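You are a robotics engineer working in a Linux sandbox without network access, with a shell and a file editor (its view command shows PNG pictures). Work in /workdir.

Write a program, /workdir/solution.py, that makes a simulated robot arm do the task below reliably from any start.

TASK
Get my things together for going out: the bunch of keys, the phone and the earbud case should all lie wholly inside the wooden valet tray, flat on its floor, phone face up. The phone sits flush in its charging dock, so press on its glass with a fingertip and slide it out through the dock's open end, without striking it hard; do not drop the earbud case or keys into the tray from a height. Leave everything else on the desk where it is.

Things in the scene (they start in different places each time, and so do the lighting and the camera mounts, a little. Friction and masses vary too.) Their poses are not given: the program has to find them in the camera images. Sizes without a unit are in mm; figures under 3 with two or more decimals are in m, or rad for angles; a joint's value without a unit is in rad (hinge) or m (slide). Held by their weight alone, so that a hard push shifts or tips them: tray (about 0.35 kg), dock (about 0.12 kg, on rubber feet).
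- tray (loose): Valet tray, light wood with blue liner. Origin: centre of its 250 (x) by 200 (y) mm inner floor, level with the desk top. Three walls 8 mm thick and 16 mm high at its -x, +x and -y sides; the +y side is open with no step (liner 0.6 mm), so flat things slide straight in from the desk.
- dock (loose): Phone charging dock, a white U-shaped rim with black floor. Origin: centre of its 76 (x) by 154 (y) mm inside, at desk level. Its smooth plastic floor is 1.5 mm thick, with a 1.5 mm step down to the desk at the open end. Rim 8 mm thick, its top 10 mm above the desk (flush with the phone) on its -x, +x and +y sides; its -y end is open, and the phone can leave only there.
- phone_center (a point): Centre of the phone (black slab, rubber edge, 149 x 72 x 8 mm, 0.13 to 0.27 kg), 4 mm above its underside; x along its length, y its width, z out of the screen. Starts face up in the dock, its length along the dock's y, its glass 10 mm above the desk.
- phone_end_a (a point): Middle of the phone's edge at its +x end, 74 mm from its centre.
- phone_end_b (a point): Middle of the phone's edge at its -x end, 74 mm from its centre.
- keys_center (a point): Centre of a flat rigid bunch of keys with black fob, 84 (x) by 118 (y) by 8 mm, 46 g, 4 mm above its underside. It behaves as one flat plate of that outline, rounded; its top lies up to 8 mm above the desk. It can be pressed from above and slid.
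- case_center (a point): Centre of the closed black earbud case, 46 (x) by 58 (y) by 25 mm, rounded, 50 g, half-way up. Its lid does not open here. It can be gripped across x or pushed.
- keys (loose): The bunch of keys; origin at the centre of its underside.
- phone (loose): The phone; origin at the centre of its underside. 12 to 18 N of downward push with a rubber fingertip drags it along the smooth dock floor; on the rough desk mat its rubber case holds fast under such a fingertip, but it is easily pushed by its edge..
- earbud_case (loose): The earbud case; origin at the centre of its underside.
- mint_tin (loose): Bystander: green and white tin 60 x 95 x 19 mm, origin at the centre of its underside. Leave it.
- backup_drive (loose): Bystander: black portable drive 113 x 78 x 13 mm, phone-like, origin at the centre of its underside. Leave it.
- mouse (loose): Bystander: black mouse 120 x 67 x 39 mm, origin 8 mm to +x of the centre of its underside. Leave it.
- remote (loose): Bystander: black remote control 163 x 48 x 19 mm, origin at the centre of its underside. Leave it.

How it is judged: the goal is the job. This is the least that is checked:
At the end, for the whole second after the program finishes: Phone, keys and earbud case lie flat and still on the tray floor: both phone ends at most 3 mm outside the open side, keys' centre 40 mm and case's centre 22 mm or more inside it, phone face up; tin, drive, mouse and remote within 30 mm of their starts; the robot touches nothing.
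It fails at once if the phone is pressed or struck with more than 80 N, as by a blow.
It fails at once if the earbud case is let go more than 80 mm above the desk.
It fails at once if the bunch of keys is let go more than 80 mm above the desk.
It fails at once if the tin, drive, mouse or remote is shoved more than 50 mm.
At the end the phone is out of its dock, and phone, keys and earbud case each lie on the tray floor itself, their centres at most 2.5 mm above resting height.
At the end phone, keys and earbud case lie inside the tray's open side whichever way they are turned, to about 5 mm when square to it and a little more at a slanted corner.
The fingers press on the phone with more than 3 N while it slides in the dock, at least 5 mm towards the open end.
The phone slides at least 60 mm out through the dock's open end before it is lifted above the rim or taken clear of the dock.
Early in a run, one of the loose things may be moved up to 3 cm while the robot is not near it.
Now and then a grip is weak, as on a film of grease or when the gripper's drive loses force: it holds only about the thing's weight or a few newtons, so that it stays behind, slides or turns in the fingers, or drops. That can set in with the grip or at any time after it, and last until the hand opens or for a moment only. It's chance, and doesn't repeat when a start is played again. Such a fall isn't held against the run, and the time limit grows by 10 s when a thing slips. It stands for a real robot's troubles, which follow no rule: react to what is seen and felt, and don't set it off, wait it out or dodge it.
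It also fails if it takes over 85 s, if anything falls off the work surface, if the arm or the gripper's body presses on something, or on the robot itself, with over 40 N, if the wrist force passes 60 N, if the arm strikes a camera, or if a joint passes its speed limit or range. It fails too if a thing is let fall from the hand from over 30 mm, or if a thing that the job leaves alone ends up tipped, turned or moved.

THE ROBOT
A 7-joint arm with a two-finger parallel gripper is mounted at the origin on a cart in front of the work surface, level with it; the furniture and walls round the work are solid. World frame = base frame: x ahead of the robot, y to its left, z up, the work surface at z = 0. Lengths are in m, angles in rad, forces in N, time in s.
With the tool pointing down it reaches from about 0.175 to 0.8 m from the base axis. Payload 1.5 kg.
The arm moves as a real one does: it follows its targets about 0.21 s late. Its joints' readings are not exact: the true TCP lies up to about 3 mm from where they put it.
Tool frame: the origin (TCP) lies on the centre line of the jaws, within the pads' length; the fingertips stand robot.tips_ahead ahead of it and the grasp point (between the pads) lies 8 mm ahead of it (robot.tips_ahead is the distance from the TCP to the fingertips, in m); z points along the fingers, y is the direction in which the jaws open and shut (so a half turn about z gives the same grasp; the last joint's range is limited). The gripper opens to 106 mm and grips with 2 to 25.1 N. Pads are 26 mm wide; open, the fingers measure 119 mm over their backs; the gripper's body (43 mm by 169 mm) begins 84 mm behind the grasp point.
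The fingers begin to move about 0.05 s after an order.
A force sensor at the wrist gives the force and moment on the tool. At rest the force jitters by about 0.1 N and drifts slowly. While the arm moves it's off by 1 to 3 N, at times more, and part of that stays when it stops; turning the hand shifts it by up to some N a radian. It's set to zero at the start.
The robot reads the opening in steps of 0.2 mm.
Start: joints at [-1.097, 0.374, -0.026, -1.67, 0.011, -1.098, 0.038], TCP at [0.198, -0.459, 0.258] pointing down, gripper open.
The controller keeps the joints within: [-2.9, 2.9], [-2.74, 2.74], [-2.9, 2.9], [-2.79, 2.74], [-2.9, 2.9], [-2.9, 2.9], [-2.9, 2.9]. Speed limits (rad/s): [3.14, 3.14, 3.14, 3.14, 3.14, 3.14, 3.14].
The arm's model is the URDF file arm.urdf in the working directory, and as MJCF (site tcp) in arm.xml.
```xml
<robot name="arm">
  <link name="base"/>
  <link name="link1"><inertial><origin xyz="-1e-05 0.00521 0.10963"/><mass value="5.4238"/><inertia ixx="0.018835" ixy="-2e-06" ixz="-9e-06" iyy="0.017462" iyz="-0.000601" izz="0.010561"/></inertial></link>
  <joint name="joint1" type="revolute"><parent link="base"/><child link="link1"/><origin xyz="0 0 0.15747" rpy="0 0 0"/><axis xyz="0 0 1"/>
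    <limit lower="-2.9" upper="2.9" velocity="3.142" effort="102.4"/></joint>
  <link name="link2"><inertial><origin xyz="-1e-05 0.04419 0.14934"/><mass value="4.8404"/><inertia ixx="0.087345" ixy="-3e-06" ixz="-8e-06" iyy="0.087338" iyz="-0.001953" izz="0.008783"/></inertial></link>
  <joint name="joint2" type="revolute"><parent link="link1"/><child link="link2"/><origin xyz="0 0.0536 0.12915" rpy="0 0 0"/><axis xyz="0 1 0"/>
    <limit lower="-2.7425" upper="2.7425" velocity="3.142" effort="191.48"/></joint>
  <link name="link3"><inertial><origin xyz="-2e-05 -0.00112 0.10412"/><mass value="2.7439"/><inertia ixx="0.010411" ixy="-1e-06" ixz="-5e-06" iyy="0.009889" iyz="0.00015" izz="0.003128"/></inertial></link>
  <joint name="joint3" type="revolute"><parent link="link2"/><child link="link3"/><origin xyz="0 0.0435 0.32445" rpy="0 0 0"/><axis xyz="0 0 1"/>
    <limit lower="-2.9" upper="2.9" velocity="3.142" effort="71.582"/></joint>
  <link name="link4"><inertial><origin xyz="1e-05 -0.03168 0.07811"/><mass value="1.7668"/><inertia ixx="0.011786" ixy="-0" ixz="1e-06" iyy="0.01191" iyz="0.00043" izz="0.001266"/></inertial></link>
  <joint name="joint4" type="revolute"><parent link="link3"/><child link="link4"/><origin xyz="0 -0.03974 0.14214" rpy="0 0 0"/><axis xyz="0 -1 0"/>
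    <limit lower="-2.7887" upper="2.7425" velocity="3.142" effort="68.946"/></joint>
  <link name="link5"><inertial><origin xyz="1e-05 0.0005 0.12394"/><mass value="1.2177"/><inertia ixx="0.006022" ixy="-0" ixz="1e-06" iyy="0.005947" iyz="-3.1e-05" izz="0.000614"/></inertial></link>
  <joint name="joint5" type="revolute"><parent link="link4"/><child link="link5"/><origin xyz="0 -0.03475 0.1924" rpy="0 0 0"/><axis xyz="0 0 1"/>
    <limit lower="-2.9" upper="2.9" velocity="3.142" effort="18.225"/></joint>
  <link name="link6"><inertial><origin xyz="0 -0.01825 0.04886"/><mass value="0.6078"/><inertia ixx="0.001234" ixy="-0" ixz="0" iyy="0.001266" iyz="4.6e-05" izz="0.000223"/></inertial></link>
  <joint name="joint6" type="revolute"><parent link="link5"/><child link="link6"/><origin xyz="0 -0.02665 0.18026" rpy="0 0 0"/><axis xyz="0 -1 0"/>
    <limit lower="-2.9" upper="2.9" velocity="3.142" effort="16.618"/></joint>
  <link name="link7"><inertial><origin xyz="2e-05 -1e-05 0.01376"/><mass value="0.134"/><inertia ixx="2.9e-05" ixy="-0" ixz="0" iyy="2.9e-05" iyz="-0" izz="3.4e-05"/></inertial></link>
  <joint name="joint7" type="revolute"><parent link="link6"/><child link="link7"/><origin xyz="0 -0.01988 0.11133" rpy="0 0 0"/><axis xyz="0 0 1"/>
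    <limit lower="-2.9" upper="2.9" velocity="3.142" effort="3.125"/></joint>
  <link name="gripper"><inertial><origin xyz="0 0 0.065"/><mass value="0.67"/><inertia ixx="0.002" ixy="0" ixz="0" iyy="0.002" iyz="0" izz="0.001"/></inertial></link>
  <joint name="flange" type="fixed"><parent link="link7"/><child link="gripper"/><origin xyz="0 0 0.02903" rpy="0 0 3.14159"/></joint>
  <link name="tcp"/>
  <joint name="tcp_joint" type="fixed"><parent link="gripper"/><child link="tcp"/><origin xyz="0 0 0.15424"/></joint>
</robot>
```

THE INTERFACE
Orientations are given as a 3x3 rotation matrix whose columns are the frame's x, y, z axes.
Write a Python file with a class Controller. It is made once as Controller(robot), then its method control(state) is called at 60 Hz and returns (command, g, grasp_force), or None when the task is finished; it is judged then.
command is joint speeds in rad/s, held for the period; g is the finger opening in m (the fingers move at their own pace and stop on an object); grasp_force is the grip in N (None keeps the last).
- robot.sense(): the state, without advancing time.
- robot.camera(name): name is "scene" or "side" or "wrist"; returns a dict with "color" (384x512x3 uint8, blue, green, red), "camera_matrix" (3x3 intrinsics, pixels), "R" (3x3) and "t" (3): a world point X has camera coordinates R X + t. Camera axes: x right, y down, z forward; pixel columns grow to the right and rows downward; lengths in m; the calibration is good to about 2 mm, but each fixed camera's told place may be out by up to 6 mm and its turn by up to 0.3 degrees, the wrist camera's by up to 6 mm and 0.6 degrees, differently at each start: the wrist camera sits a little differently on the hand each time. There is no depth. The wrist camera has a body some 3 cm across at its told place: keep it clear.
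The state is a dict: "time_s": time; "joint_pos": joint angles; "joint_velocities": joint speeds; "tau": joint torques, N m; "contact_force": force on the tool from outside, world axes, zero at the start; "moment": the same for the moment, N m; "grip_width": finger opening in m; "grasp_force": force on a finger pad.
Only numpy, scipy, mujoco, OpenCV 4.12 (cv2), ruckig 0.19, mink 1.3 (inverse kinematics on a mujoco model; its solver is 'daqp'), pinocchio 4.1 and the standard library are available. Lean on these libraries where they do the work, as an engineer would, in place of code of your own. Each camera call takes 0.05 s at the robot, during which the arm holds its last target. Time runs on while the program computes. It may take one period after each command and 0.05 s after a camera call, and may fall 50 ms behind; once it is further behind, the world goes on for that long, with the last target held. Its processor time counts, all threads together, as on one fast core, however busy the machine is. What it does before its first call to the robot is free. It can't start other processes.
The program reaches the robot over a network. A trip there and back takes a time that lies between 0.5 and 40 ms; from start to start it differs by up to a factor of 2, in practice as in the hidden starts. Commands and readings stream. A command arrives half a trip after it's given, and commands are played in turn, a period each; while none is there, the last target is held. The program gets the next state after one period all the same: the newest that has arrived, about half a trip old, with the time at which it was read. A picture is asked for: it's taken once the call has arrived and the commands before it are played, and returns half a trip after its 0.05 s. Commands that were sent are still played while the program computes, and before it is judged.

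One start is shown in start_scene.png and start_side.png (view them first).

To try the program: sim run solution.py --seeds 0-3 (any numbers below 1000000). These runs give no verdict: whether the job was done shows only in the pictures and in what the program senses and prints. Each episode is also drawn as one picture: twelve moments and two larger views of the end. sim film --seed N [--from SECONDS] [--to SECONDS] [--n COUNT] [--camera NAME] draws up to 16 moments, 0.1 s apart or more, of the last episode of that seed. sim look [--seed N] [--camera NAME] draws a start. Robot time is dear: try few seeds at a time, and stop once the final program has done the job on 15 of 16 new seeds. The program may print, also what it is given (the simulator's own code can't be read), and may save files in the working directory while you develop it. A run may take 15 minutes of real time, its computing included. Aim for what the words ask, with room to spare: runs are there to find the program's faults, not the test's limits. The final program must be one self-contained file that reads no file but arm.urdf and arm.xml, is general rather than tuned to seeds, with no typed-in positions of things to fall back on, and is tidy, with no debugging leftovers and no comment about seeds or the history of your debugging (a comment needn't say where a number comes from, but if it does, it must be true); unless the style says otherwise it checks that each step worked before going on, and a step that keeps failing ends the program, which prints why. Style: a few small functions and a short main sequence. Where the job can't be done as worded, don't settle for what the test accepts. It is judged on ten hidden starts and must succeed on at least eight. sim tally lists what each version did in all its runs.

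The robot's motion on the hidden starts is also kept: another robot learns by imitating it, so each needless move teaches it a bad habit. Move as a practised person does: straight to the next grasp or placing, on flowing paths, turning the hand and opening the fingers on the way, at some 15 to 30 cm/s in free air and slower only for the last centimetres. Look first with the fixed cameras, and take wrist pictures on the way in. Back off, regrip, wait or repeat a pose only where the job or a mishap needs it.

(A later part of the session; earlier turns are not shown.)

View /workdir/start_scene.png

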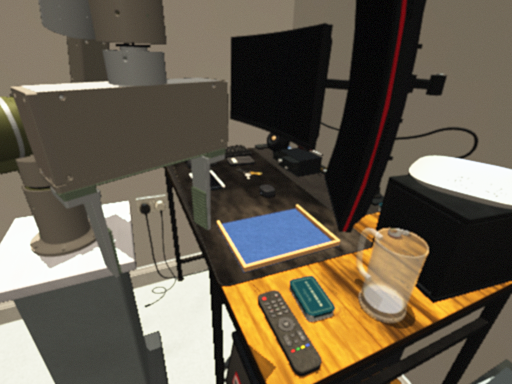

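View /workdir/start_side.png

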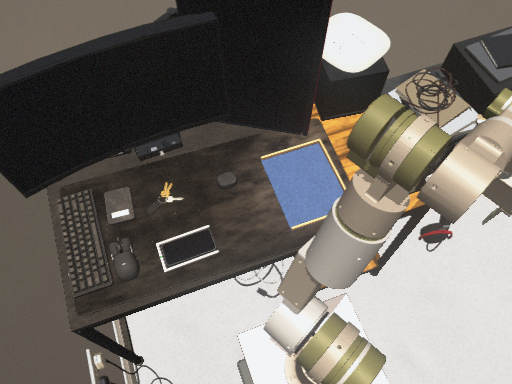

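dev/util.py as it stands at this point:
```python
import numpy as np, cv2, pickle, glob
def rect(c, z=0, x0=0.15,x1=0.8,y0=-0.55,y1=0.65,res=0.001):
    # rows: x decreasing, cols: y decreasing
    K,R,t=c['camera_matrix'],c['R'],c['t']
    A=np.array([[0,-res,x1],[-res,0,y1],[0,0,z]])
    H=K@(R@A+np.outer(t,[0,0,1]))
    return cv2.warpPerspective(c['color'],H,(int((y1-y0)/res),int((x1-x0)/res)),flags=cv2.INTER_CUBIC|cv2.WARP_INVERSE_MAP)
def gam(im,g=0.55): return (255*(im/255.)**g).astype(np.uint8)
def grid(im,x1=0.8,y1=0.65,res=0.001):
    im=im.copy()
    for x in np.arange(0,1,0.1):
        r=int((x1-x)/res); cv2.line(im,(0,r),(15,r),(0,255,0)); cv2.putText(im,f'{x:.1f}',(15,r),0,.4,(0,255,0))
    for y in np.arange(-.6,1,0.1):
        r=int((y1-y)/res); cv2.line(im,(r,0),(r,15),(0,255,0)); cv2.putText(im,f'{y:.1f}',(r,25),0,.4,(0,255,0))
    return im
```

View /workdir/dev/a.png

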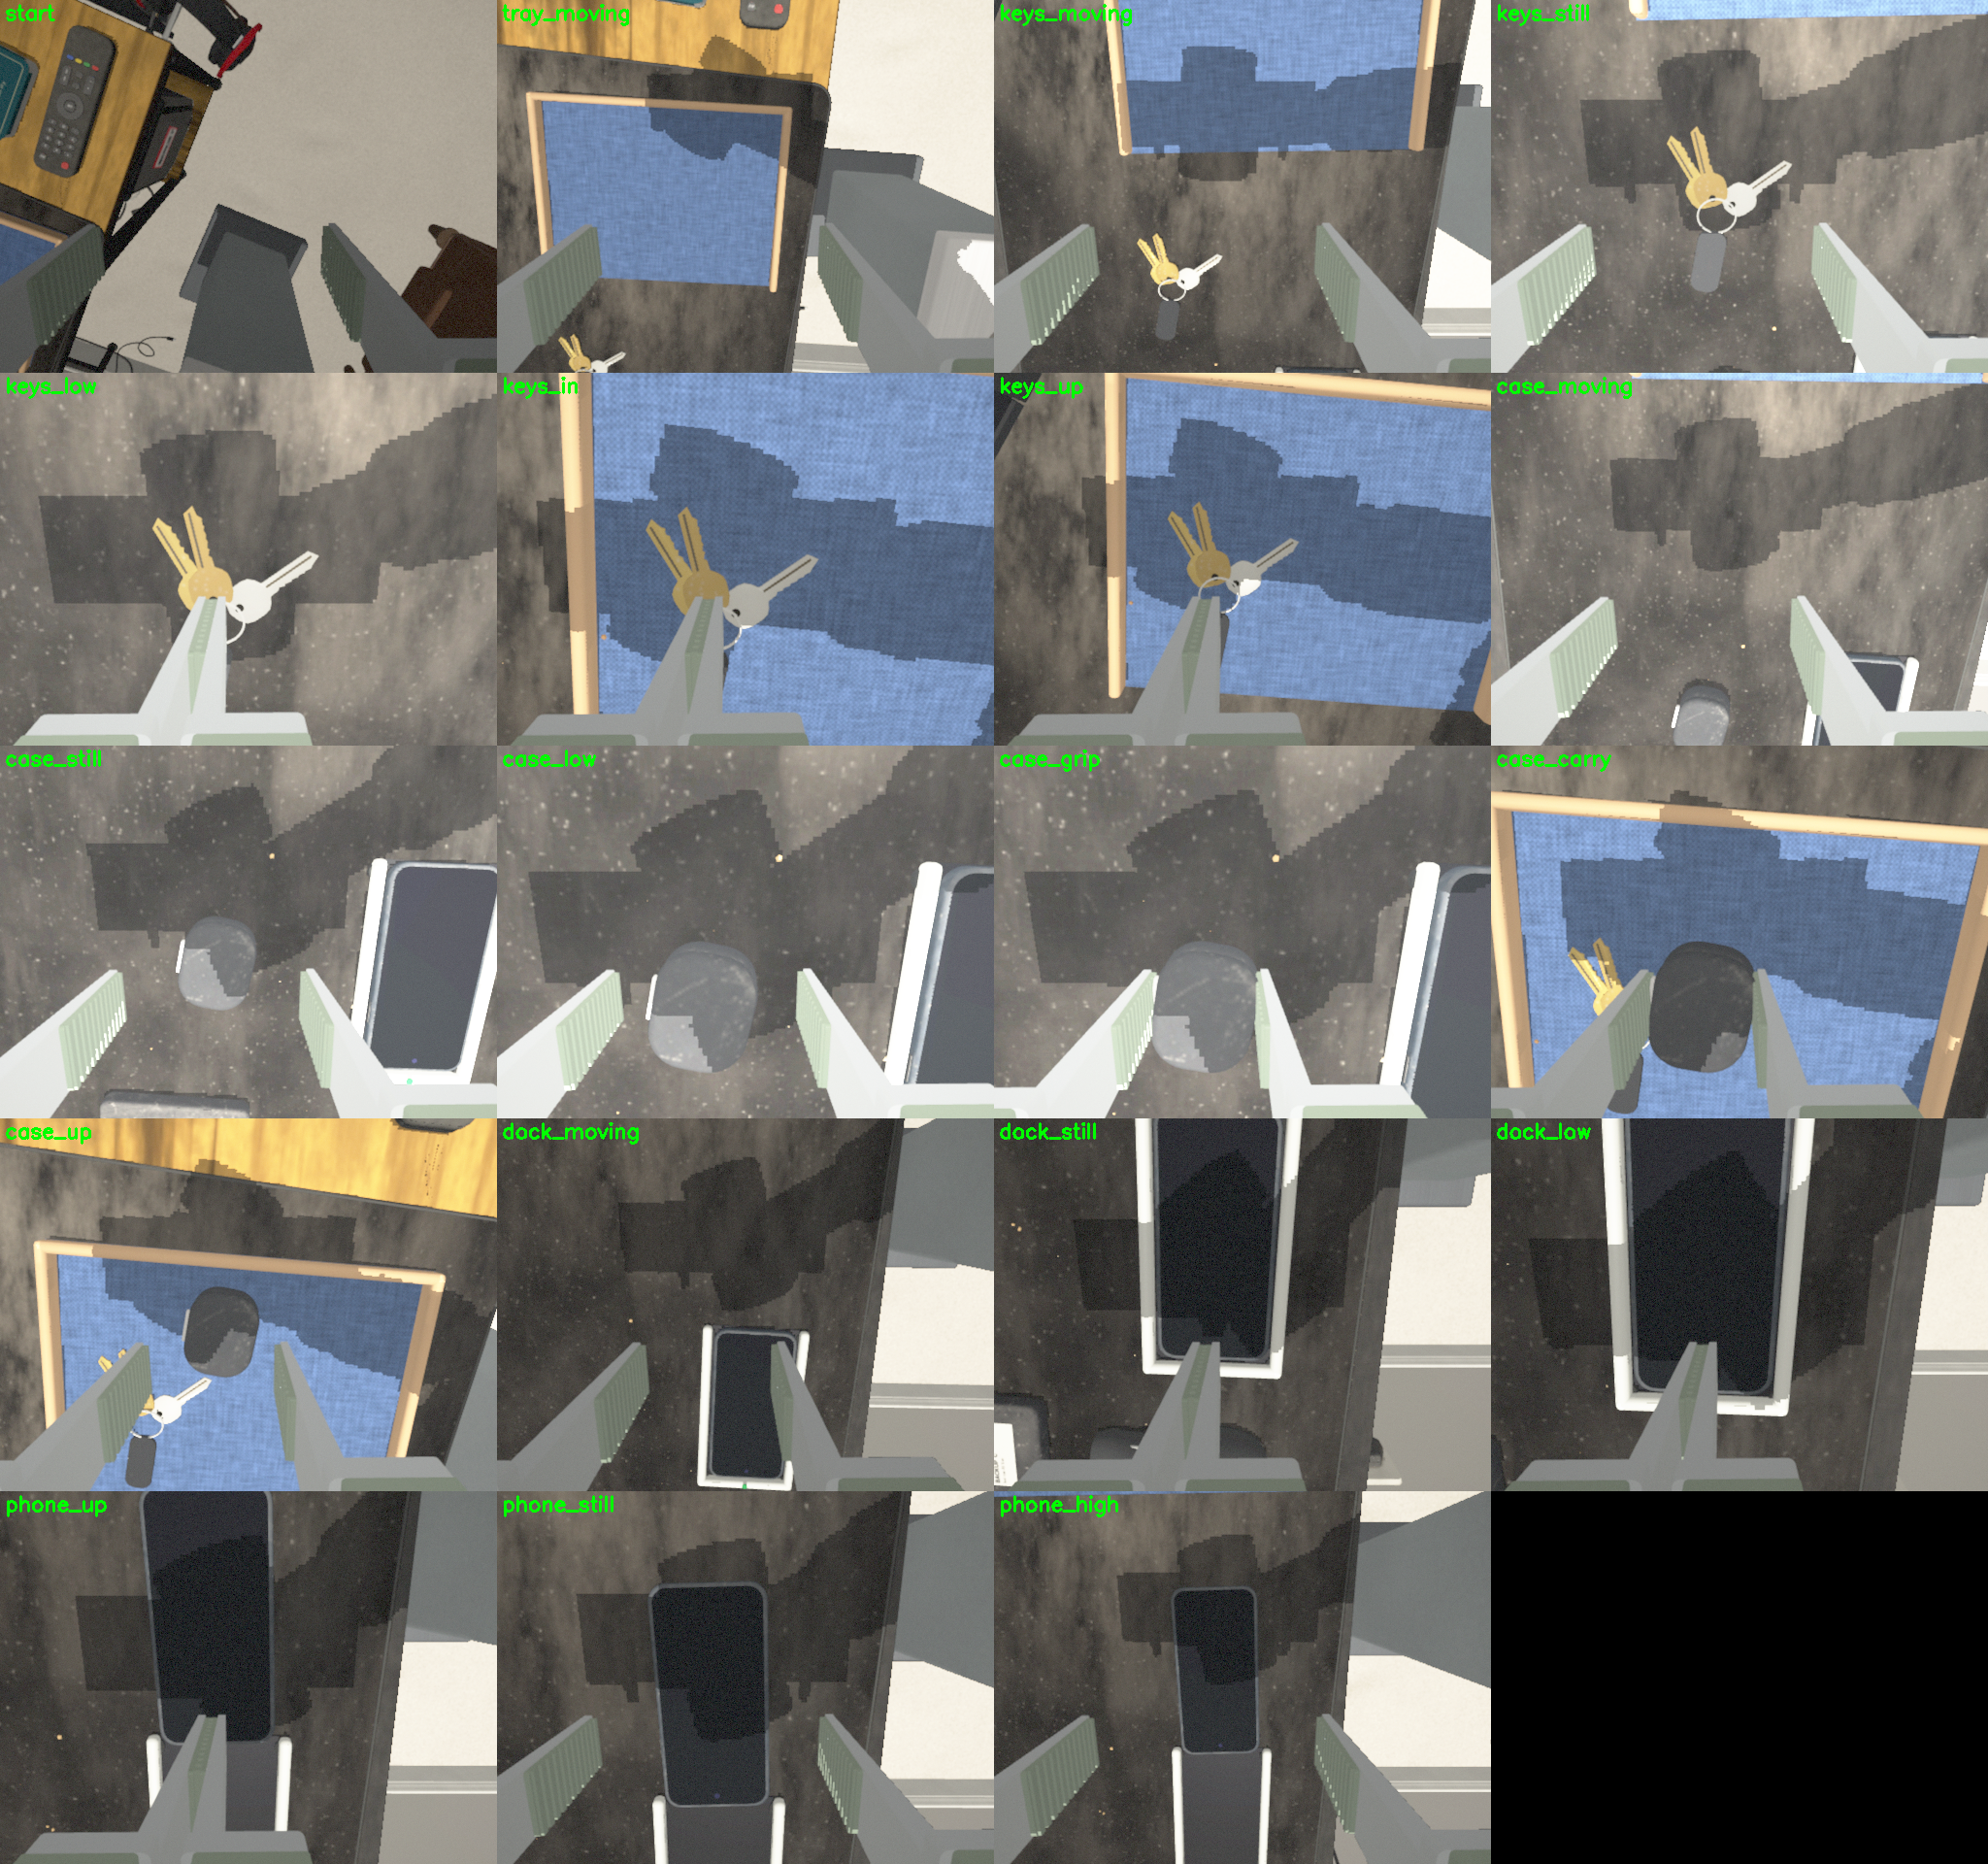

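```bash
cd /workdir/dev; cat > an.py <<'E'
from util import *
import mujoco, mink
from scipy.optimize import least_squares
np.set_printoptions(precision=4,suppress=True,linewidth=200)
log,pics=pickle.load(open('trial0.pkl','rb'))
t=np.array([l['time_s'] for l in log]); q=np.array([l['joint_pos'] for l in log]); qt=np.array([l['qt'] for l in log])
print(t[:8],(q[:40:3]-qt[:40:3]))
for T in (4.3,6,14.3,16.5,20.6,24.8,26,34.1): i=np.searchsorted(t,T); print(T,q[i]-qt[i])
cfg=mink.Configuration(mujoco.MjModel.from_xml_path('../arm.xml'))
for c in pics:
  if c['name']=='wrist':
    out=[]
    for k in('before','after'):
      cfg.update(c[k]['joint_pos']); T=cfg.get_transform_frame_to_world('tcp','site').as_matrix()
      C=-c['R'].T@c['t']; out.append((T[:3,:3].T@(C-T[:3,3])*1000).round(1))
    print(c['tag'],round(c['before']['time_s'],3),round(c['after']['time_s']-c['before']['time_s'],3),*out,(cv2.Rodrigues(c['R']@T[:3,:3])[0].ravel()), list(c.keys())[:5] if c['tag']=='start' else '')
# lag
m=(t>16.9)&(t<19.3)|(t>31.9)&(t<32.8)
tt=np.arange(0,t[-1],.001)
from scipy.signal import lfilter
def sim(p,j):
    u=np.interp(tt-p[0],t,qt[:,j])-qt[0,j]
    for tau in p[1:]:
        a=np.exp(-.001/tau); u=lfilter([1-a],[1,-a],u)
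    return np.interp(t,tt,u)+qt[0,j]
for j in (0,1,3):
  f=lambda p:(lambda e:e-e.mean())((sim(p,j)-q[:,j])[m])
  r=least_squares(f,[.1,.08,.04],bounds=(0.001,1)); print(j,r.x,r.fun.std())
P={c['tag']:c for c in pics if c['name']=='wrist'}
cv2.imwrite('a.png',np.vstack([cv2.resize(gam(P[k]['color'][200:],.7),None,fx=3.5,fy=3.5,interpolation=cv2.INTER_CUBIC) for k in('start','tray_moving','keys_in')]))
E
python an.py
```

View /workdir/dev/a.png

```text
[0.     0.2417 0.2583 0.275  0.2917 0.3083 0.325  0.3417] [[-0.0013  0.0041  0.      0.0065  0.0024 -0.0096 -0.0024]
 [-0.0018  0.0043  0.0001  0.0069  0.0025 -0.0098 -0.0033]
 [-0.0043  0.0052  0.0001  0.0086  0.0025 -0.0105 -0.007 ]
 [-0.01    0.0067  0.      0.0124  0.0022 -0.0104 -0.0154]
 [-0.0191  0.0087 -0.0001  0.0192  0.001  -0.0109 -0.0289]
 [-0.0312  0.012  -0.0004  0.0273  0.0002 -0.0132 -0.047 ]
 [-0.0457  0.0164 -0.0007  0.0363 -0.0002 -0.0164 -0.0688]
 [-0.0618  0.0209 -0.0011  0.0454 -0.0006 -0.0201 -0.0928]
 [-0.0775  0.0247 -0.0014  0.0534 -0.0008 -0.0236 -0.1164]
 [-0.0912  0.0271 -0.0014  0.0591 -0.0008 -0.0263 -0.137 ]
 [-0.1019  0.0281 -0.0014  0.0621 -0.0008 -0.028  -0.1531]
 [-0.1098  0.0278 -0.0013  0.0627 -0.0007 -0.0288 -0.165 ]
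 [-0.1156  0.0265 -0.0012  0.0616 -0.0006 -0.0289 -0.1736]
 [-0.1197  0.0245 -0.0012  0.0594 -0.0006 -0.0284 -0.1798]]
4.3 [-0.0006 -0.0008 -0.0016  0.0071 -0.0019 -0.0002 -0.0001]
6 [ 0.0001 -0.0005 -0.0014  0.0073 -0.0018 -0.0002  0.    ]
14.3 [-0.0006 -0.0007 -0.001   0.0071 -0.0019 -0.0001 -0.0001]
16.5 [ 0.0001 -0.0002 -0.0014  0.0074 -0.0018 -0.0001  0.    ]
20.6 [ 0.0001 -0.0003 -0.0011  0.0073 -0.0019  0.      0.    ]
24.8 [-0.0006 -0.0008 -0.0013  0.0071 -0.0019 -0.0002 -0.0001]
26 [ 0.0002 -0.0017 -0.0012  0.0078 -0.002  -0.002   0.0002]
34.1 [ 0.0006  0.     -0.0014  0.0073 -0.002   0.      0.0001]
start 0.0 0.067 [  66.1   18.8 -133.5] [  66.1   18.8 -133.5] [ 0.1926  0.1937 -1.5618] ['color', 'camera_matrix', 'R', 't', 'tag']
tray_moving 1.908 0.083 [  61.7   14.7 -132.9] [  76.4   27.8 -134.8] [ 0.1935  0.1918 -1.5477] 
keys_moving 2.975 0.075 [  61.    15.7 -131.4] [  76.1   24.6 -137.7] [ 0.1923  0.1936 -1.5621] 
keys_still 4.333 0.083 [  66.1   18.7 -133.4] [  66.2   18.7 -133.6] [ 0.1925  0.1938 -1.5618] 
keys_low 6.008 0.075 [  66.1   18.7 -133.4] [  66.1   18.7 -133.5] [ 0.1925  0.1938 -1.5617] 
keys_in 10.683 0.083 [  66.1   18.7 -133.5] [  66.    18.7 -133.5] [ 0.1926  0.1937 -1.5618] 
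keys_up 11.558 0.083 [  66.1   18.7 -138.5] [  66.    18.9 -122.3] [ 0.1938  0.1932 -1.5619] 
case_moving 12.942 0.083 [  59.8   18.7 -134.2] [  80.7   18.9 -131.4] [ 0.1936  0.192  -1.5574] 
case_still 14.308 0.083 [  66.1   18.7 -133.4] [  66.1   18.7 -133.5] [ 0.1926  0.1938 -1.5617] 
case_low 15.592 0.083 [  66.1   18.7 -133.4] [  66.1   18.7 -133.7] [ 0.1926  0.1937 -1.5617] 
case_grip 16.875 0.083 [  66.1   18.7 -133.5] [  66.1   18.7 -133.5] [ 0.1926  0.1937 -1.5617] 
case_carry 19.325 0.083 [  71.7   20.1 -133.4] [  54.3   15.8 -133.5] [ 0.1924  0.1943 -1.5634] 
case_up 21.442 0.083 [  66.2   18.7 -139. ] [  66.    18.9 -121.5] [ 0.1939  0.1934 -1.5618] 
dock_moving 23.392 0.075 [  59.8   19.6 -133.6] [  78.5   16.9 -133.2] [ 0.1924  0.1936 -1.559 ] 
dock_still 24.8 0.083 [  66.1   18.8 -133.4] [  66.2   18.7 -133.5] [ 0.1925  0.1938 -1.5618] 
dock_low 26.242 0.075 [  66.1   18.7 -133.4] [  66.1   18.7 -133.5] [ 0.1926  0.1938 -1.5617] 
phone_up 32.783 0.083 [  66.1   18.6 -135.6] [  66.2   18.9 -129.8] [ 0.1927  0.1935 -1.5619] 
phone_still 34.133 0.075 [  66.1   18.7 -133.5] [  66.1   18.7 -133.5] [ 0.1926  0.1937 -1.5616] 
phone_high 35.55 0.083 [  66.1   18.7 -133.5] [  66.1   18.8 -133.3] [ 0.1927  0.1936 -1.5617] 
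0 [0.1289 0.1062 0.001 ] 0.0009344979114382699
1 [0.1601 0.0854 0.001 ] 0.000994560145830753
3 [0.133  0.1105 0.001 ] 0.001871485361713855
```

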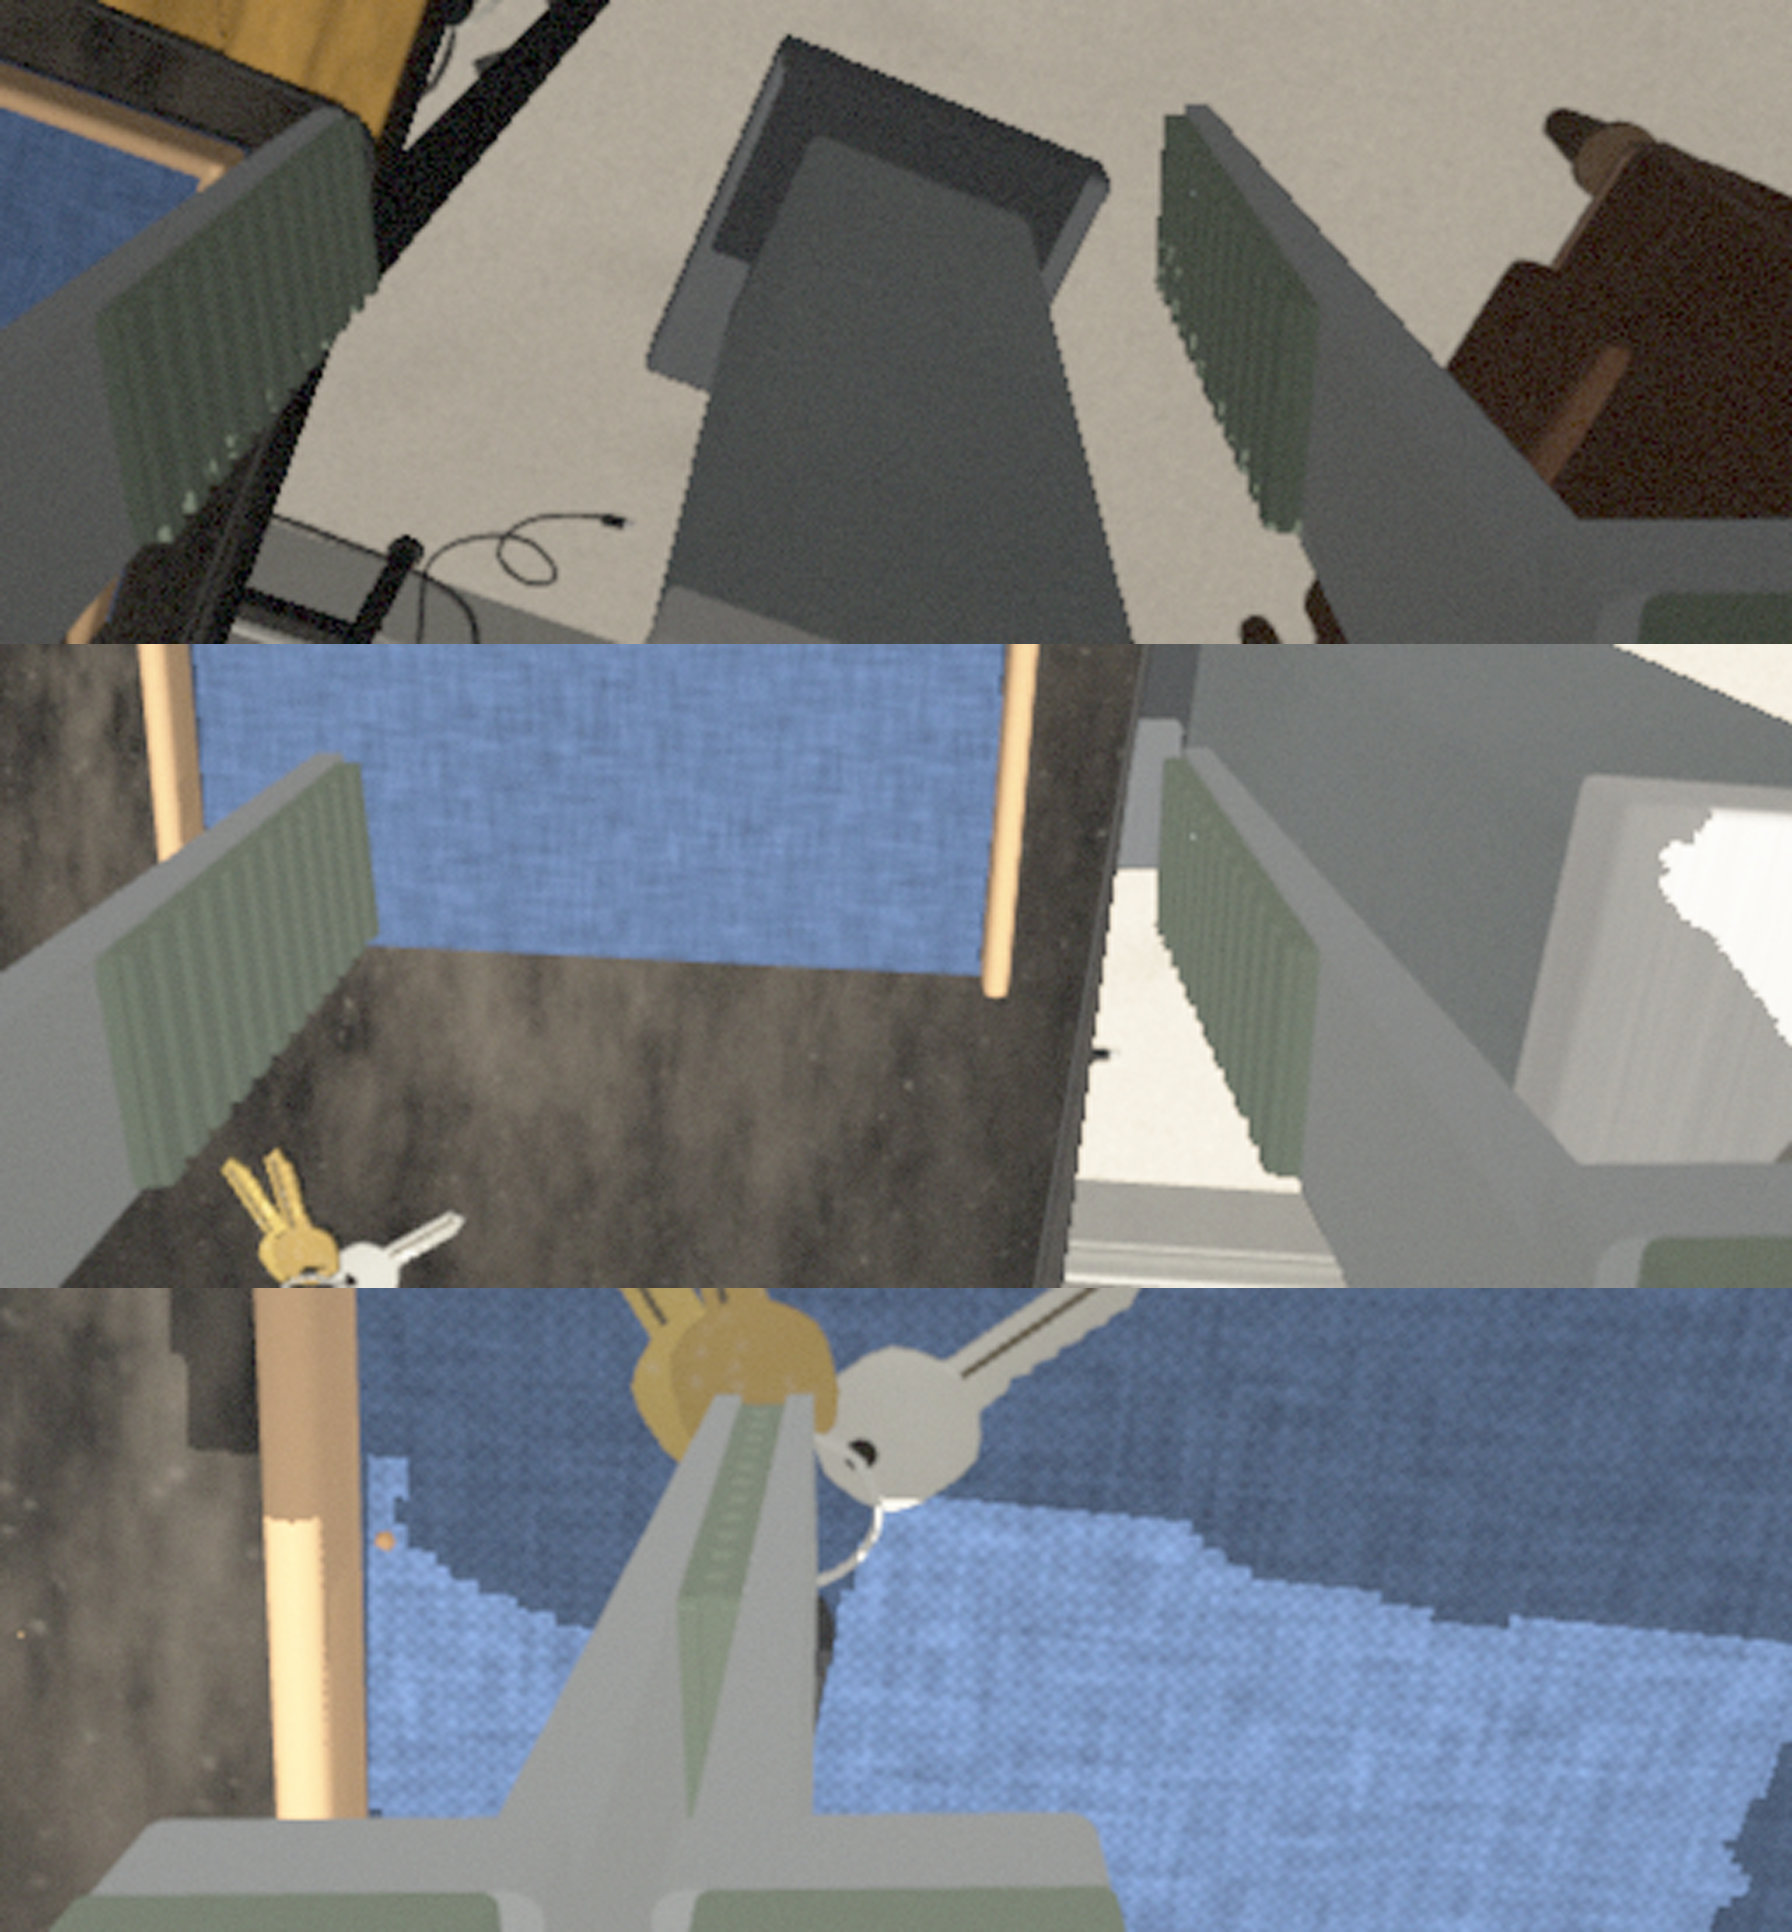

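```bash
cd /workdir; for s in $(seq 24 59); do f=$(sim look --seed $s --camera side | awk '{print $2}'); mv $f looks/side_$s.png; done; for s in $(seq 0 39); do f=$(sim look --seed $s --camera wrist | awk '{print $2}'); mv $f looks/wrist_$s.png; done
cd dev; cat > mkcams.py <<'E'
# estimate the side camera's pose of each 'look' picture from the static desk, for offline detector tests
from util import *
from scipy.optimize import least_squares
ref=pickle.load(open(sorted(glob.glob('probe*.pkl'))[0],'rb'))['side']
K=ref['camera_matrix']
def g(im):
    x=np.log(cv2.GaussianBlur(cv2.cvtColor(im,cv2.COLOR_BGR2GRAY).astype(np.float32),(0,0),1)+5); return x
def proj(P,R,t): p=(P@R.T+t)@K.T; return p[:,:2]/p[:,2:]
# static patches on the desk plane
W=np.array([[.43,.48,0.01],[.55,.48,0.01],[.68,.48,0.01],[.32,.55,0],[.31,.4,0],[.77,.2,0.01],[.67,-.28,0.0],[.7,-.35,0],[.74,.5,0],[.45,.05,0],[.72,0,0]])
uv=proj(W,ref['R'],ref['t']); G=g(ref['color']); out={}
for s in range(60):
    im=cv2.imread(f'../looks/side_{s}.png'); I=cv2.copyMakeBorder(g(im),60,60,60,60,cv2.BORDER_REPLICATE); obs=[];w=[]
    for u in uv:
        a,b=np.round(u).astype(int); T=G[b-18:b+19,a-18:a+19]
        r=cv2.matchTemplate(I[b+60-48:b+60+49,a+60-48:a+60+49],T,cv2.TM_CCOEFF_NORMED); _,m,_,l=cv2.minMaxLoc(r)
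        obs.append(u+np.array(l)-30); w.append(m)
    obs=np.array(obs); C0=-ref['R'].T@ref['t']
    def cam(p): R=cv2.Rodrigues(p[:3])[0]@ref['R']; return R,-R@(C0+p[3:])
    r=least_squares(lambda p:np.r_[(proj(W,*cam(p))-obs).ravel(),p[3:]/.02],np.zeros(6),loss='cauchy')
    R,t=cam(r.x); out[s]=dict(color=im,camera_matrix=K,R=R,t=t)
pickle.dump(out,open('sides.pkl','wb'))
ims=[gam(rect(out[s],x0=.3,x1=.72,y0=-.33,y1=.47,res=.002),.5) for s in range(40)]
cv2.imwrite('a.png',np.vstack([np.hstack(ims[i:i+5]) for i in range(0,40,5)]))
log,pics=pickle.load(open('trial0.pkl','rb'))
P={c['tag']:c['color'] for c in pics if c['name']=='wrist'}
def feats(im,s=1.2):
    f=cv2.GaussianBlur(im.astype(np.float32),(0,0),s)+4; L=np.log(f)
    return [gam(im,.6),cv2.cvtColor(np.clip(128+500*(L[...,0]-L[...,2]+.08),0,255).astype(np.uint8),cv2.COLOR_GRAY2BGR)]
rows=[np.hstack(feats(P[a])+feats(P[b])) for a,b in(('case_moving','case_still'),('phone_up','phone_still'))]
for s in (0,10,16,20): rows.append(np.hstack([cv2.resize(x[140:270,90:320],(512,290),interpolation=cv2.INTER_CUBIC) for k in(s,s+3) for x in feats(out[k]['color'],1.5)]))
cv2.imwrite('b.png',np.vstack(rows))
E
python mkcams.py
```

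View /workdir/dev/a.png

View /workdir/dev/b.png

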